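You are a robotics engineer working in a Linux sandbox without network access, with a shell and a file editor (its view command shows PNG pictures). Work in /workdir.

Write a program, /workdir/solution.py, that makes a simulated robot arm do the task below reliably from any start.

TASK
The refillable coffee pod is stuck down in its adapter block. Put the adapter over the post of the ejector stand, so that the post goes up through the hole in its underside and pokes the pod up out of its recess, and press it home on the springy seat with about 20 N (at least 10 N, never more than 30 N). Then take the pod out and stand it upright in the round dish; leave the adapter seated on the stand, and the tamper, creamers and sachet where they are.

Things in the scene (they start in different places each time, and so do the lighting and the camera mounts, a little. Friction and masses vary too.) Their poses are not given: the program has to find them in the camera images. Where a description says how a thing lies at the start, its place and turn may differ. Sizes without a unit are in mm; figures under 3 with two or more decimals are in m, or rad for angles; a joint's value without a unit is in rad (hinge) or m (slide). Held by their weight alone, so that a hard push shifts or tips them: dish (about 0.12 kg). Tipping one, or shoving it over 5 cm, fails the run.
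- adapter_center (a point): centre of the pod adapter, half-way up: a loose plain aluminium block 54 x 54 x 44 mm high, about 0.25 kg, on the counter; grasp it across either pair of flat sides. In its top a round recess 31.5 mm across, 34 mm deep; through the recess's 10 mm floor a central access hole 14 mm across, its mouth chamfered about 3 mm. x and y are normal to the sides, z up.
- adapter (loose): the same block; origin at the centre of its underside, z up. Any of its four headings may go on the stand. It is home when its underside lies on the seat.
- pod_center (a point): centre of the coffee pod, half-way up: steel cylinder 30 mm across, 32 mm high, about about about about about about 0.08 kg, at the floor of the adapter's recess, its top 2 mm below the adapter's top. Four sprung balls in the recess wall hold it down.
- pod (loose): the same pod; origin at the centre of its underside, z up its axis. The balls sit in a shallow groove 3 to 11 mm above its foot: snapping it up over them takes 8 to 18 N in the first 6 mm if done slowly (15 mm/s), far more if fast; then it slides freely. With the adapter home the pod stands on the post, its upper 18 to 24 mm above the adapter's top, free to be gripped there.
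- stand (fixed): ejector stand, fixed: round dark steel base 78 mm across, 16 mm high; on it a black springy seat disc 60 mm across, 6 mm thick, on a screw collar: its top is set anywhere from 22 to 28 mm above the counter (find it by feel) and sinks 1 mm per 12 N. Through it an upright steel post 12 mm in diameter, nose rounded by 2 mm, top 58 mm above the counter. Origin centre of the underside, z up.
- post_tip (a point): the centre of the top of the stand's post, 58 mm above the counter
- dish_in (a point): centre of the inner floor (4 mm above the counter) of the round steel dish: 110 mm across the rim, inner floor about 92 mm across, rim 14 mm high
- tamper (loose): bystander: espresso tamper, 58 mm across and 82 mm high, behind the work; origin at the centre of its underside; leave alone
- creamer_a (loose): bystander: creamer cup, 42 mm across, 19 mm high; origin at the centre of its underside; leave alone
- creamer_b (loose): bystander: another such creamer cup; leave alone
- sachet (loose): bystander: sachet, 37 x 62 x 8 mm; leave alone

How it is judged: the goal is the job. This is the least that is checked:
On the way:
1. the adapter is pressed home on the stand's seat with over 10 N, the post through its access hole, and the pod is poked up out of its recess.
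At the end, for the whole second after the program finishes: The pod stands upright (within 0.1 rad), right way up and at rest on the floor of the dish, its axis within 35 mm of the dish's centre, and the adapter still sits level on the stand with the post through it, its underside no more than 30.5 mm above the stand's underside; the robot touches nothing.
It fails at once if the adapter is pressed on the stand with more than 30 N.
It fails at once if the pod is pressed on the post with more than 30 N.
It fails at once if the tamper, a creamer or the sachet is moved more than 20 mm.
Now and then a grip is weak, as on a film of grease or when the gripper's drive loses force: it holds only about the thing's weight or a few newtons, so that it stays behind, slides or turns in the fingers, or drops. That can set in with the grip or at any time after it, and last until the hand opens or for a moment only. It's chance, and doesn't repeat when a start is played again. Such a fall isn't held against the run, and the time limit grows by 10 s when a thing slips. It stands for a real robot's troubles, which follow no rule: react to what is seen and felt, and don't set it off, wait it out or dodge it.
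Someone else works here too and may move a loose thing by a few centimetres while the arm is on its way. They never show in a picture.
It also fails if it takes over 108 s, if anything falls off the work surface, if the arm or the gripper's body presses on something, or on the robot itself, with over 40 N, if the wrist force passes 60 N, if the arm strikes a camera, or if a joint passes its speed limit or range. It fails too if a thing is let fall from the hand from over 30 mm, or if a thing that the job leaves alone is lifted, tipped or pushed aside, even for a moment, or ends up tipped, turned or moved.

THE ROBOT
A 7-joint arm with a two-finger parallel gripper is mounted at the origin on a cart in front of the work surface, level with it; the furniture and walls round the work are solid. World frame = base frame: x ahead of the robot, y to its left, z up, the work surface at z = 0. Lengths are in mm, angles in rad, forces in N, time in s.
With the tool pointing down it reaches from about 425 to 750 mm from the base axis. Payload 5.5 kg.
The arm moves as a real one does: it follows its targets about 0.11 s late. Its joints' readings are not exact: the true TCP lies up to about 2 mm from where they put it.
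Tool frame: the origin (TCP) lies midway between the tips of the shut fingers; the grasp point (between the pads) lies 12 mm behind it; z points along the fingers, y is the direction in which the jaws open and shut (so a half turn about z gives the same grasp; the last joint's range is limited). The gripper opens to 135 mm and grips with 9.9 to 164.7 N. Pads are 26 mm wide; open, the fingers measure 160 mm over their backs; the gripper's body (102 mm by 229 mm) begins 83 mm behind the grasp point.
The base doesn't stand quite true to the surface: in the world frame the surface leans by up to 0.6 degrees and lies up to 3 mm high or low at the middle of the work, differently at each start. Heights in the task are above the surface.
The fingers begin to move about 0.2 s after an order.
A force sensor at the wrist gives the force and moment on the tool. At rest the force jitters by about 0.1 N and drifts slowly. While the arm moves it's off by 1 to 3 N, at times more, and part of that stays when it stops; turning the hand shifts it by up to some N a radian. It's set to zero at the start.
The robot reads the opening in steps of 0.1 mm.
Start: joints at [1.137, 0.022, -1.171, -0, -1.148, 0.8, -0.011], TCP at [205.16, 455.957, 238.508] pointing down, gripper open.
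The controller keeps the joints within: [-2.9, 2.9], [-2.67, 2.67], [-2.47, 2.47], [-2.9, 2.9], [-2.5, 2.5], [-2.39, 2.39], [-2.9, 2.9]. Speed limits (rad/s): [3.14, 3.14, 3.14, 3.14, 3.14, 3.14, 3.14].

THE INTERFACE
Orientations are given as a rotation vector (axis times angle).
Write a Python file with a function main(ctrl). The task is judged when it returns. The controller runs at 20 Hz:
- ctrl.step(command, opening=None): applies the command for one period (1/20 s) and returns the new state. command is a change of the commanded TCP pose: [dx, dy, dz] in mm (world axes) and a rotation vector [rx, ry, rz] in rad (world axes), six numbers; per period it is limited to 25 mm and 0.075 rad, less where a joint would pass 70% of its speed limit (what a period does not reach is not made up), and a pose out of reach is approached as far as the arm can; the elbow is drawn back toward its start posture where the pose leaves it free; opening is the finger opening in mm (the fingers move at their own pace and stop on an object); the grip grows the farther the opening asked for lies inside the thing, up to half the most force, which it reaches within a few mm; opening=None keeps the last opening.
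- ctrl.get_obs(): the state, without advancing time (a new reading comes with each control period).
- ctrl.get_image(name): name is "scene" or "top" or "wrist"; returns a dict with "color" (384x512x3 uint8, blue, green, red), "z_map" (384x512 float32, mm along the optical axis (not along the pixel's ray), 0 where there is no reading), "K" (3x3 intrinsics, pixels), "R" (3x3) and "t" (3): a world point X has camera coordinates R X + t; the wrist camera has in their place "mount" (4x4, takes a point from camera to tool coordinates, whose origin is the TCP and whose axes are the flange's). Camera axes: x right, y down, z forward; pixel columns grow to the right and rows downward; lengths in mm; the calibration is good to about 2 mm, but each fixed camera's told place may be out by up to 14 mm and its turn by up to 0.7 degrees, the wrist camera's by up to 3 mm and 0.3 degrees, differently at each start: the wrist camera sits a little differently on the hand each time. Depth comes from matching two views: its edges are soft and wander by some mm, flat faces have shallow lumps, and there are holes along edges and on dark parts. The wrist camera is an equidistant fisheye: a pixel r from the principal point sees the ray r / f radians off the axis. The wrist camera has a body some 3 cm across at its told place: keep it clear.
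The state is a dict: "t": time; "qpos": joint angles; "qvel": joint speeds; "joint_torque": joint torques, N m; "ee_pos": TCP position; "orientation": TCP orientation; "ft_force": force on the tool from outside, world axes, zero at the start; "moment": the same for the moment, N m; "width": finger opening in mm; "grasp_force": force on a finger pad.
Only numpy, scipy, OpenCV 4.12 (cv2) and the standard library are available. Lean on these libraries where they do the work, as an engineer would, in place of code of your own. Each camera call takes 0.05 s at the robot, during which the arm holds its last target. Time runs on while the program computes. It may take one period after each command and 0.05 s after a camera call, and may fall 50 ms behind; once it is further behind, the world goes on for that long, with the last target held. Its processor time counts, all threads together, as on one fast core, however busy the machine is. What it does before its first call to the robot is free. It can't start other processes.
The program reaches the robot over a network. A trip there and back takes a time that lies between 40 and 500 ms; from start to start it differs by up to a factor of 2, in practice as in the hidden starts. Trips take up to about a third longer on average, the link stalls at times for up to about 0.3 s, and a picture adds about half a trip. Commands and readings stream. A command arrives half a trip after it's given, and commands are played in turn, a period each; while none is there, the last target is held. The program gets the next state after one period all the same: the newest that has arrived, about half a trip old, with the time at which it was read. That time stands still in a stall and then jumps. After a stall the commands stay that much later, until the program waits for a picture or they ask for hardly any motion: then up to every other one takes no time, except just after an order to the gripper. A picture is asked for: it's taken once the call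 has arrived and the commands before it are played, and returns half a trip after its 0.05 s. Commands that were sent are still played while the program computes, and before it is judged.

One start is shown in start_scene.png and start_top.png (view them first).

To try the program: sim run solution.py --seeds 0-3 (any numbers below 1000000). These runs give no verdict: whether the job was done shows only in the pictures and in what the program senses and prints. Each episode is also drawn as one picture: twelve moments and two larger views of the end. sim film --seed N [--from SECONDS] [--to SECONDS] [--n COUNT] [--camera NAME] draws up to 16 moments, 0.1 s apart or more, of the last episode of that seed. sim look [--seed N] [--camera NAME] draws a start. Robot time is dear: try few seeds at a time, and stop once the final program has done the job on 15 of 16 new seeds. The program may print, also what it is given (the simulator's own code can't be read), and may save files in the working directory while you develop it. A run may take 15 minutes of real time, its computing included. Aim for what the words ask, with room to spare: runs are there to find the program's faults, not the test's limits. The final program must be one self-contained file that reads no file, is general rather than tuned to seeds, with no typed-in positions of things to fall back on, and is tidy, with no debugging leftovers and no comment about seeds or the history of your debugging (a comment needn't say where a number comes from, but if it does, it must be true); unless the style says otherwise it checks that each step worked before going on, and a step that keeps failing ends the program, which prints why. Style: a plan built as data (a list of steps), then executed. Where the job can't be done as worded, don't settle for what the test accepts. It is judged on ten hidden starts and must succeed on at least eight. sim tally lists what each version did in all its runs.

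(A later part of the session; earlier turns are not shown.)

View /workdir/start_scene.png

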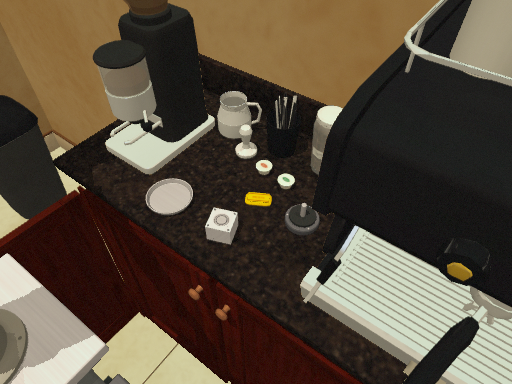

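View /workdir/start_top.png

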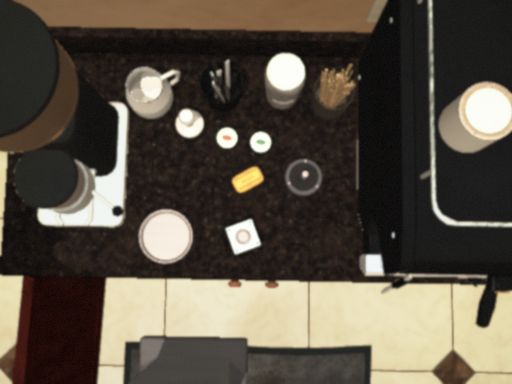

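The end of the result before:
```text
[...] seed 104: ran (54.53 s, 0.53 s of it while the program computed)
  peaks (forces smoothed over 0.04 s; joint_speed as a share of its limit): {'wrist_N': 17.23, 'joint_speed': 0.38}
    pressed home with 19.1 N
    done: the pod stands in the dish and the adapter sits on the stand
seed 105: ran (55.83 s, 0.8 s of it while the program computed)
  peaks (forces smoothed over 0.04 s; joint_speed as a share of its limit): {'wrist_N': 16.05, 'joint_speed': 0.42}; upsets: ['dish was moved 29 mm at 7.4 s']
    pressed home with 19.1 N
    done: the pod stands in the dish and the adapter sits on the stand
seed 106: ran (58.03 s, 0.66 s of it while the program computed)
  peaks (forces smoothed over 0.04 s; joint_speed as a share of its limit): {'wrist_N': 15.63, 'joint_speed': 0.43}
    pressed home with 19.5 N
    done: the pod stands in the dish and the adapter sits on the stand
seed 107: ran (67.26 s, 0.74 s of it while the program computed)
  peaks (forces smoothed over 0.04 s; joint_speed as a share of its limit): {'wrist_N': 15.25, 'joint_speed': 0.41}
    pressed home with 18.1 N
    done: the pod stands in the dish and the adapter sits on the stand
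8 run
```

```bash
cd /workdir && sim run solution.py --seeds 108-115 > f2.txt; cat f2.txt | cut -c1-200; grep -n -i "fail\|draw_adapter\|slip" f1.txt
```

```text
seed 108: ran (54.95 s, 0.74 s of it while the program computed)
  peaks (forces smoothed over 0.04 s; joint_speed as a share of its limit): {'wrist_N': 16.28, 'joint_speed': 0.4}; upsets: ['dish was moved 27 mm at 3.5 s']
  printed:
      0.0 s  survey
      0.0 s  find_stand
      5.2 s  free_hand
      5.2 s  find_adapter
      7.4 s  reach_adapter
     11.9 s  grip_adapter
     12.9 s  carry_adapter
     16.6 s  align_with_post
     18.3 s  thread_onto_post
     21.6 s  snap_pod_loose
     25.3 s  press_home
    pressed home with 18.8 N
     34.0 s  check_ejection
     37.2 s  grip_pod
     39.9 s  lift_pod
     41.0 s  carry_pod
     45.7 s  lower_pod
     47.8 s  set_pod_down
     52.5 s  check_pod_in_dish
    done: the pod stands in the dish and the adapter sits on the stand
seed 109: ran (56.8 s, 0.72 s of it while the program computed)
  peaks (forces smoothed over 0.04 s; joint_speed as a share of its limit): {'wrist_N': 20.52, 'joint_speed': 0.33}
  printed:
      0.0 s  survey
      0.0 s  find_stand
      5.2 s  free_hand
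      5.2 s  find_adapter
      7.2 s  reach_adapter
     11.8 s  grip_adapter
     12.9 s  carry_adapter
     18.1 s  align_with_post
     20.3 s  thread_onto_post
     23.9 s  snap_pod_loose
     27.8 s  press_home
    pressed home with 22.5 N
     36.3 s  check_ejection
     39.6 s  grip_pod
     42.2 s  lift_pod
     43.3 s  carry_pod
     47.8 s  lower_pod
     49.8 s  set_pod_down
     54.3 s  check_pod_in_dish
    done: the pod stands in the dish and the adapter sits on the stand
seed 110: ran (51.25 s, 0.73 s of it while the program computed)
  peaks (forces smoothed over 0.04 s; joint_speed as a share of its limit): {'wrist_N': 15.16, 'joint_speed': 0.37}
  printed:
      0.0 s  survey
      0.0 s  find_stand
      4.4 s  free_hand
      4.4 s  find_adapter
      6.0 s  reach_adapter
     10.6 s  grip_adapter
     11.7 s  carry_adapter
     15.1 s  align_with_post
     16.9 s  thread_onto_post
     20.1 s  snap_pod_loose
     23.7 s  press_home
    pressed home with 18.9 N
     31.8 s  check_ejection
     35.0 s  grip_pod
     37.7 s  lift_pod
     38.8 s  carry_pod
     42.7 s  lower_pod
     44.8 s  set_pod_down
     48.9 s  check_pod_in_dish
    done: the pod stands in the dish and the adapter sits on the stand
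seed 111: ran (55.23 s, 0.73 s of it while the program computed)
  peaks (forces smoothed over 0.04 s; joint_speed as a share of its limit): {'wrist_N': 16.31, 'joint_speed': 0.39}
  printed:
      0.0 s  survey
      0.0 s  find_stand
      5.2 s  free_hand
      5.2 s  find_adapter
      7.1 s  reach_adapter
     11.2 s  grip_adapter
     12.3 s  carry_adapter
     15.8 s  align_with_post
     17.9 s  thread_onto_post
     21.1 s  snap_pod_loose
     25.0 s  press_home
    pressed home with 18.7 N
     33.7 s  check_ejection
     36.3 s  grip_pod
     39.0 s  lift_pod
     40.1 s  carry_pod
     45.6 s  lower_pod
     47.8 s  set_pod_down
     52.6 s  check_pod_in_dish
    done: the pod stands in the dish and the adapter sits on the stand
seed 112: ran (62.13 s, 0.68 s of it while the program computed)
  peaks (forces smoothed over 0.04 s; joint_speed as a share of its limit): {'wrist_N': 15.32, 'joint_speed': 0.45}
  printed:
      0.0 s  survey
      0.0 s  find_stand
      4.9 s  free_hand
      4.9 s  find_adapter
      6.6 s  reach_adapter
     10.8 s  grip_adapter
     11.8 s  carry_adapter
     14.7 s  align_with_post
     16.6 s  thread_onto_post
     20.1 s  snap_pod_loose
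     24.0 s  press_home
    pressed home with 18.3 N
     33.4 s  check_ejection
     36.4 s  grip_pod
    grip_pod failed: the grip is weak
     40.4 s  find_pod
     44.5 s  grip_pod
     47.2 s  lift_pod
     48.4 s  carry_pod
     53.0 s  lower_pod
     55.2 s  set_pod_down
     59.6 s  check_pod_in_dish
    done: the pod stands in the dish and the adapter sits on the stand
seed 113: ran (65.3 s, 0.82 s of it while the program computed)
  peaks (forces smoothed over 0.04 s; joint_speed as a share of its limit): {'wrist_N': 16.83, 'joint_speed': 0.34}
  printed:
      0.0 s  survey
      0.0 s  find_stand
      4.9 s  free_hand
      4.9 s  find_adapter
      7.2 s  reach_adapter
     11.2 s  grip_adapter
     12.2 s  carry_adapter
    carry_adapter failed: the adapter fell from the fingers
     14.2 s  free_hand
     15.4 s  find_adapter
     17.7 s  reach_adapter
     21.7 s  grip_adapter
     22.7 s  carry_adapter
     26.0 s  align_with_post
     27.9 s  thread_onto_post
     31.2 s  snap_pod_loose
     35.2 s  press_home
    pressed home with 19.3 N
     43.8 s  check_ejection
     48.0 s  grip_pod
     50.8 s  lift_pod
     52.0 s  carry_pod
     56.1 s  lower_pod
     58.3 s  set_pod_down
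     62.5 s  check_pod_in_dish
    done: the pod stands in the dish and the adapter sits on the stand
seed 114: ran (63.53 s, 0.69 s of it while the program computed)
  peaks (forces smoothed over 0.04 s; joint_speed as a share of its limit): {'wrist_N': 23.13, 'joint_speed': 0.38}
  printed:
      0.0 s  survey
      0.0 s  find_stand
      4.8 s  free_hand
      4.8 s  find_adapter
      6.5 s  reach_adapter
     11.1 s  grip_adapter
     12.1 s  carry_adapter
     15.1 s  align_with_post
     16.8 s  thread_onto_post
     19.6 s  snap_pod_loose
    snap_pod_loose failed: the adapter slid in the fingers
     23.3 s  free_hand
     24.7 s  find_adapter
     26.7 s  reach_adapter
     30.4 s  grip_adapter
     31.5 s  snap_pod_loose
     34.3 s  press_home
    pressed home with 20.9 N
     40.3 s  check_ejection
     43.4 s  grip_pod
     46.0 s  lift_pod
     47.1 s  carry_pod
     55.1 s  lower_pod
     57.0 s  set_pod_down
     61.2 s  check_pod_in_dish
    done: the pod stands in the dish and the adapter sits on the stand
seed 115: ran (56.92 s, 0.72 s of it while the program computed)
  peaks (forces smoothed over 0.04 s; joint_speed as a share of its limit): {'wrist_N': 17.08, 'joint_speed': 0.41}
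  printed:
      0.0 s  survey
      0.0 s  find_stand
      5.8 s  free_hand
      5.8 s  find_adapter
      7.9 s  reach_adapter
     12.2 s  grip_adapter
     13.4 s  carry_adapter
     17.2 s  align_with_post
     19.1 s  thread_onto_post
     23.0 s  snap_pod_loose
     26.8 s  press_home
    pressed home with 19.6 N
     34.4 s  check_ejection
     37.7 s  grip_pod
     40.5 s  lift_pod
     41.8 s  carry_pod
     47.8 s  lower_pod
     50.0 s  set_pod_down
     54.2 s  check_pod_in_dish
    done: the pod stands in the dish and the adapter sits on the stand
seed 108 drawn, picture: /workdir/pics/film_69_108.png
seed 109 drawn, picture: /workdir/pics/film_69_109.png
seed 110 drawn, picture: /workdir/pics/film_69_110.png
seed 111 drawn, picture: /workdir/pics/film_69_111.png
seed 112 drawn, picture: /workdir/pics/film_69_112.png
seed 113 drawn, picture: /workdir/pics/film_69_113.png
seed 114 drawn, picture: /workdir/pics/film_69_114.png
seed 115 drawn, picture: /workdir/pics/film_69_115.png
8 run
169:      7.2 s  draw_adapter_out
```

```bash
cd /workdir && ls pics | grep "_1[01][0-9]\.png"; python3 -c "
import cv2;print(cv2.imread('pics/film_69_113.png').shape)"; sed -n 160,190p f1.txt; grep -h "pressed\|peaks\|ran" f1.txt; sim tally | tail -30
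```

View /workdir/pics/film_69_113.png

```text
film_61_100.png
film_61_101.png
film_61_102.png
film_61_103.png
film_61_104.png
film_61_105.png
film_61_106.png
film_61_107.png
film_69_108.png
film_69_109.png
film_69_110.png
film_69_111.png
film_69_112.png
film_69_113.png
film_69_114.png
film_69_115.png
(1125, 1200, 3)
     55.4 s  check_pod_in_dish
    done: the pod stands in the dish and the adapter sits on the stand
seed 107: ran (67.26 s, 0.74 s of it while the program computed)
  peaks (forces smoothed over 0.04 s; joint_speed as a share of its limit): {'wrist_N': 15.25, 'joint_speed': 0.41}
  printed:
      0.0 s  survey
      0.0 s  find_stand
      4.9 s  free_hand
      4.9 s  find_adapter
      7.2 s  draw_adapter_out
     21.6 s  reach_adapter
     25.2 s  grip_adapter
     26.3 s  carry_adapter
     29.4 s  align_with_post
     31.2 s  thread_onto_post
     34.4 s  snap_pod_loose
     38.2 s  press_home
    pressed home with 18.1 N
     46.4 s  check_ejection
     49.9 s  grip_pod
     52.4 s  lift_pod
     53.5 s  carry_pod
     58.4 s  lower_pod
     60.6 s  set_pod_down
     65.0 s  check_pod_in_dish
    done: the pod stands in the dish and the adapter sits on the stand
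seed 100 drawn, picture: /workdir/pics/film_61_100.png
seed 101 drawn, picture: /workdir/pics/film_61_101.png
seed 102 drawn, picture: /workdir/pics/film_61_102.png
seed 103 drawn, picture: /workdir/pics/film_61_103.png
seed 104 drawn, picture: /workdir/pics/film_61_104.png
seed 100: ran (52.3 s, 0.72 s of it while the program computed)
  peaks (forces smoothed over 0.04 s; joint_speed as a share of its limit): {'wrist_N': 17.83, 'joint_speed': 0.29}
    pressed home with 20.1 N
seed 101: ran (60.12 s, 0.88 s of it while the program computed)
  peaks (forces smoothed over 0.04 s; joint_speed as a share of its limit): {'wrist_N': 17.24, 'joint_speed': 0.36}
    pressed home with 19.6 N
seed 102: ran (51.73 s, 0.66 s of it while the program computed)
  peaks (forces smoothed over 0.04 s; joint_speed as a share of its limit): {'wrist_N': 15.38, 'joint_speed': 0.42}; upsets: ['dish was moved 26 mm at 3.9 s']
    pressed home with 18.5 N
seed 103: ran (62.88 s, 0.79 s of it while the program computed)
  peaks (forces smoothed over 0.04 s; joint_speed as a share of its limit): {'wrist_N': 17.45, 'joint_speed': 0.43}; upsets: ['dish was moved 18 mm at 3.5 s']
    pressed home with 19.9 N
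seed 104: ran (54.53 s, 0.53 s of it while the program computed)
  peaks (forces smoothed over 0.04 s; joint_speed as a share of its limit): {'wrist_N': 17.23, 'joint_speed': 0.38}
    pressed home with 19.1 N
seed 105: ran (55.83 s, 0.8 s of it while the program computed)
  peaks (forces smoothed over 0.04 s; joint_speed as a share of its limit): {'wrist_N': 16.05, 'joint_speed': 0.42}; upsets: ['dish was moved 29 mm at 7.4 s']
    pressed home with 19.1 N
seed 106: ran (58.03 s, 0.66 s of it while the program computed)
  peaks (forces smoothed over 0.04 s; joint_speed as a share of its limit): {'wrist_N': 15.63, 'joint_speed': 0.43}
    pressed home with 19.5 N
seed 107: ran (67.26 s, 0.74 s of it while the program computed)
  peaks (forces smoothed over 0.04 s; joint_speed as a share of its limit): {'wrist_N': 15.25, 'joint_speed': 0.41}
    pressed home with 18.1 N
version 1, cap.py: 2 runs, on seeds 0-1; peak wrist force 0 N, highest fall 0 mm, largest shift of a thing to be left alone 0 mm
version 2, exp1.py: 1 runs, on seeds 6; peak wrist force 1 N, highest fall 0 mm, largest shift of a thing to be left alone 0 mm
version 3, cap.py: 10 runs, on seeds 2-11; peak wrist force 0 N, highest fall 0 mm, largest shift of a thing to be left alone 0 mm
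version 4, exp2.py: 2 runs, on seeds 0; peak wrist force 13 N, highest fall 0 mm, largest shift of a thing to be left alone 0 mm
version 5, dev.py: 3 runs, on seeds 0-2; peak wrist force 18 N, highest fall 2 mm, largest shift of a thing to be left alone 0 mm
version 6, dev.py: 6 runs, on seeds 1,3-7; peak wrist force 24 N, highest fall 2 mm, largest shift of a thing to be left alone 0 mm
version 7, dev.py: 6 runs, on seeds 4,7-11; peak wrist force 22 N, highest fall 2 mm, largest shift of a thing to be left alone 0 mm
version 8, dev.py: 10 runs, on seeds 10-19; peak wrist force 24 N, highest fall 3 mm, largest shift of a thing to be left alone 0 mm
version 9, devinj.py: 5 runs, on seeds 20-24; peak wrist force 21 N, highest fall 62 mm, largest shift of a thing to be left alone 130 mm
version 10, devinj.py: 4 runs, on seeds 25-28; peak wrist force 36 N, highest fall 65 mm, largest shift of a thing to be left alone 18 mm
version 11, devinj.py: 4 runs, on seeds 25-28; peak wrist force 24 N, highest fall 65 mm, largest shift of a thing to be left alone 0 mm
version 12, solution.py as it stands: 16 runs, on seeds 100-115; peak wrist force 23 N, highest fall 2 mm, largest shift of a thing to be left alone 0 mm
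```

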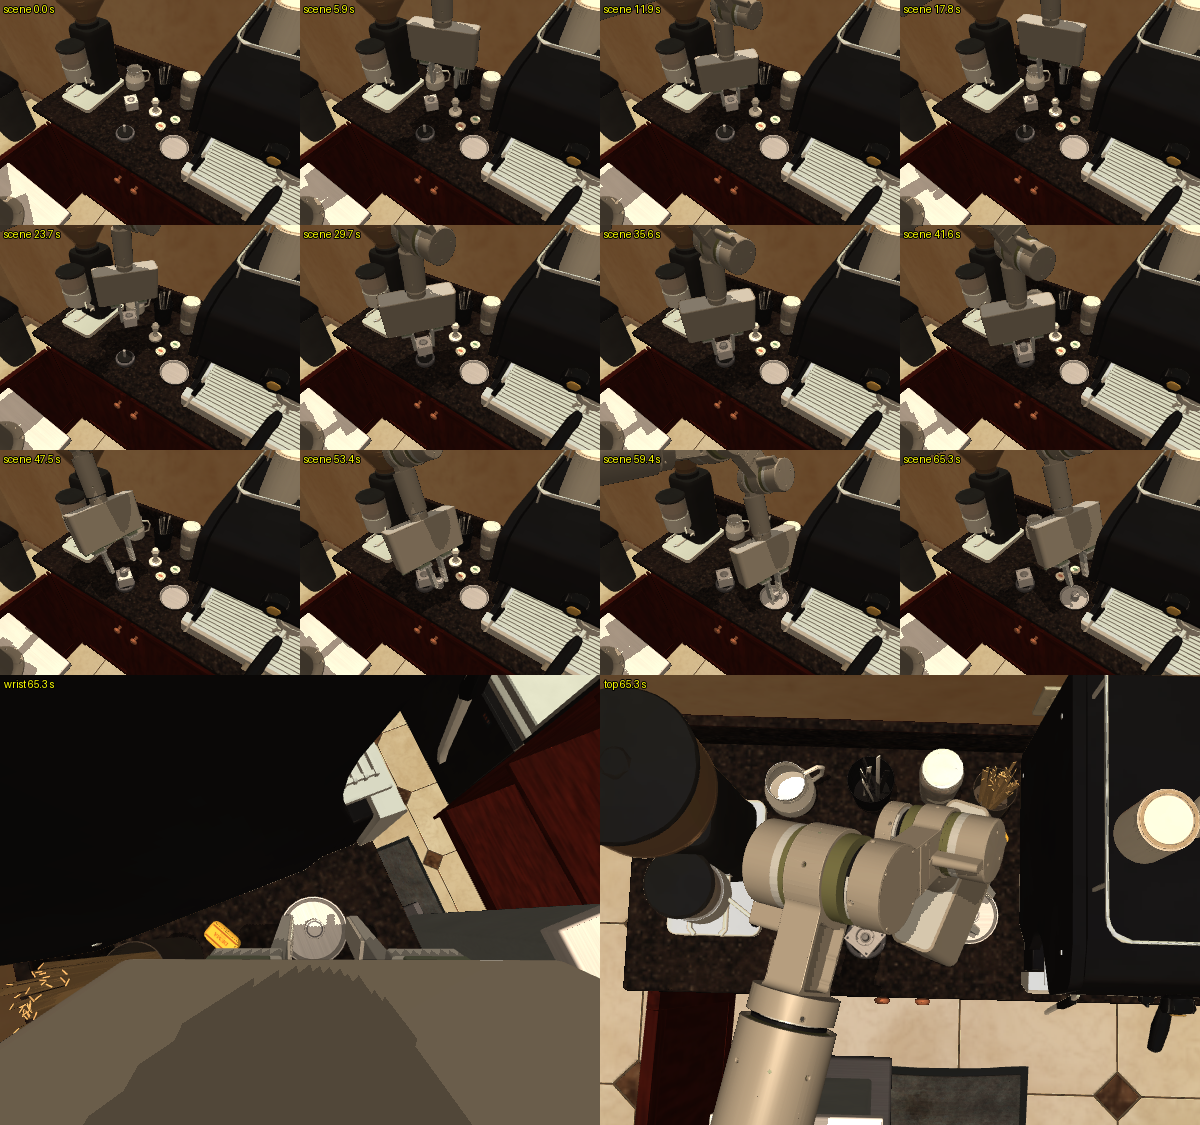

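```bash
cd /workdir && python3 -c "
import cv2,glob,numpy as np
fs=sorted(glob.glob('pics/film_6?_1[01][0-9].png'),key=lambda f:f[-7:])
T=[]
for f in fs:
    im=cv2.imread(f)
    a=cv2.resize(im[675+190:675+330,230:390],None,fx=1.25,fy=1.25)
    b=cv2.resize(im[450+75:450+175,900+90:900+210],(200,175),interpolation=cv2.INTER_CUBIC)
    t=np.hstack([a,b]);cv2.putText(t,f[-7:-4],(3,15),0,.5,(0,255,255),1);T.append(t)
cv2.imwrite('m.png',np.vstack([np.hstack(T[i:i+4]) for i in range(0,16,4)]))
"; ls -t *.txt | head -20; grep -l "seed 2[0-8]" *.txt; ls pics | grep "_2[0-8]\.png"; python3 -m pyflakes solution.py; grep -n -i "seed\|open(\|debug" solution.py
```

View /workdir/m.png

```text
f2.txt
f1.txt
o.txt
o.txt
film_45_20.png
film_45_21.png
film_45_22.png
film_45_23.png
film_45_24.png
film_49_25.png
film_49_26.png
film_49_27.png
film_49_28.png
film_53_25.png
film_53_26.png
film_53_27.png
film_53_28.png
part_1_21.png
part_2_27.png
part_3_25.png
```

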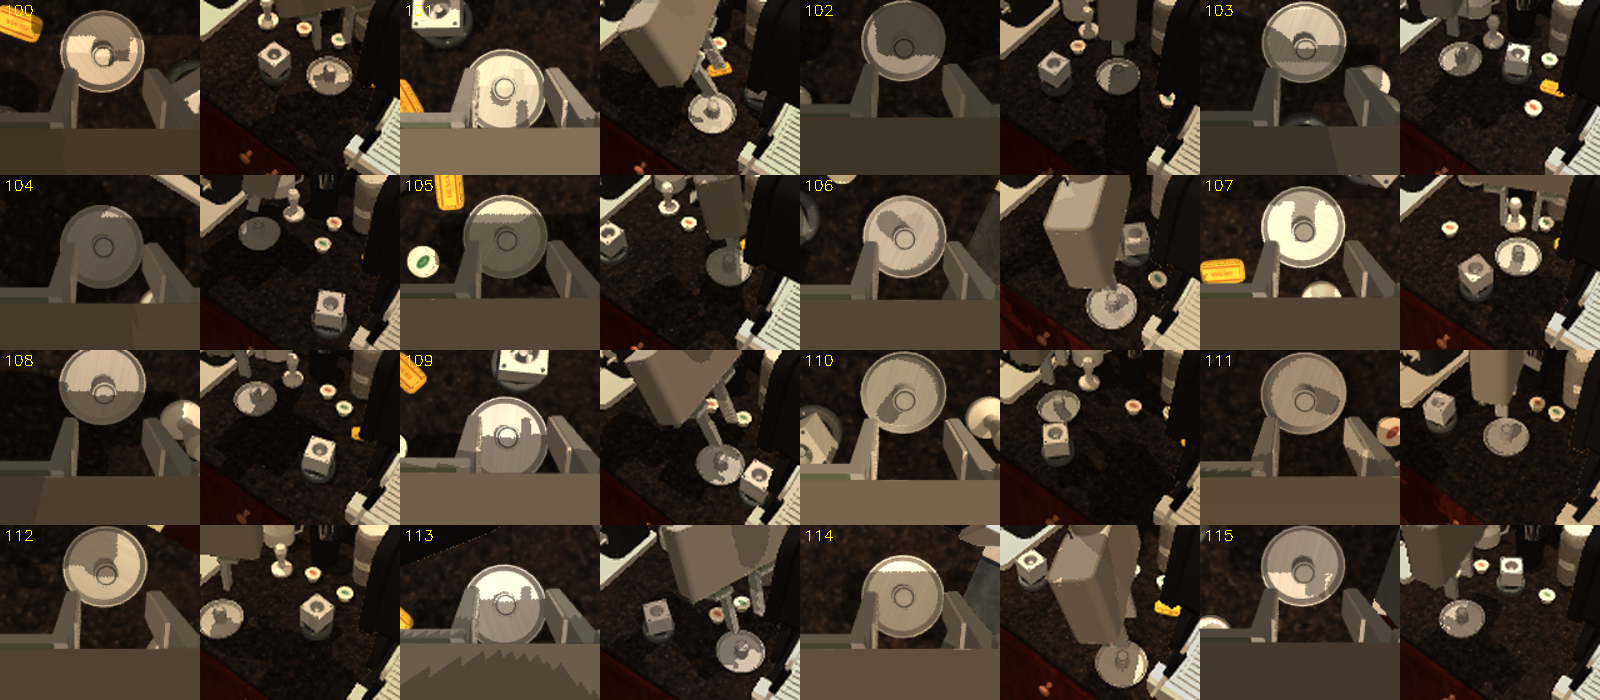

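```bash
cd /workdir && python3 -c "
import cv2,numpy as np
R=[]
for s in range(20,25):
    im=cv2.imread(f'pics/film_45_{s}.png')
    P=[im[y*225+60:y*225+190,x*300+80:x*300+230] for y,x in [(0,0),(1,0),(1,3),(2,1),(2,2),(2,3)]]
    t=cv2.resize(np.hstack(P),None,fx=1.7,fy=1.7,interpolation=cv2.INTER_CUBIC);cv2.putText(t,str(s),(3,15),0,.6,(0,255,255),2);R.append(t)
cv2.imwrite('m.png',np.vstack(R))"
```

View /workdir/m.png

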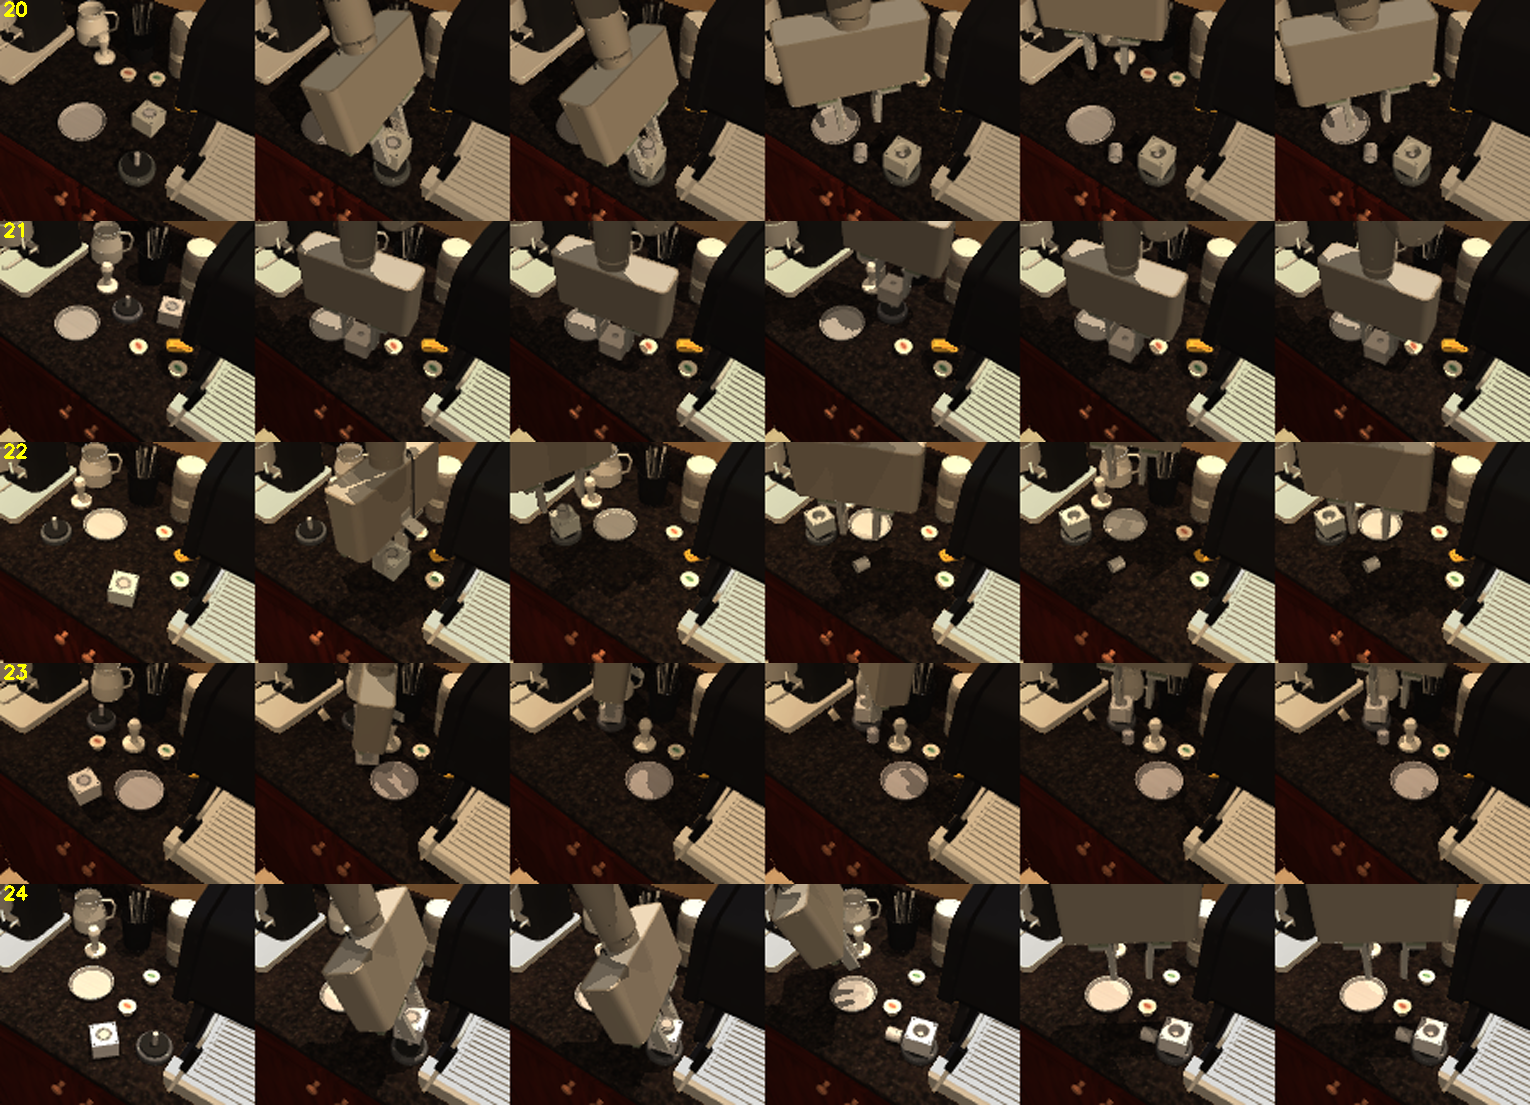

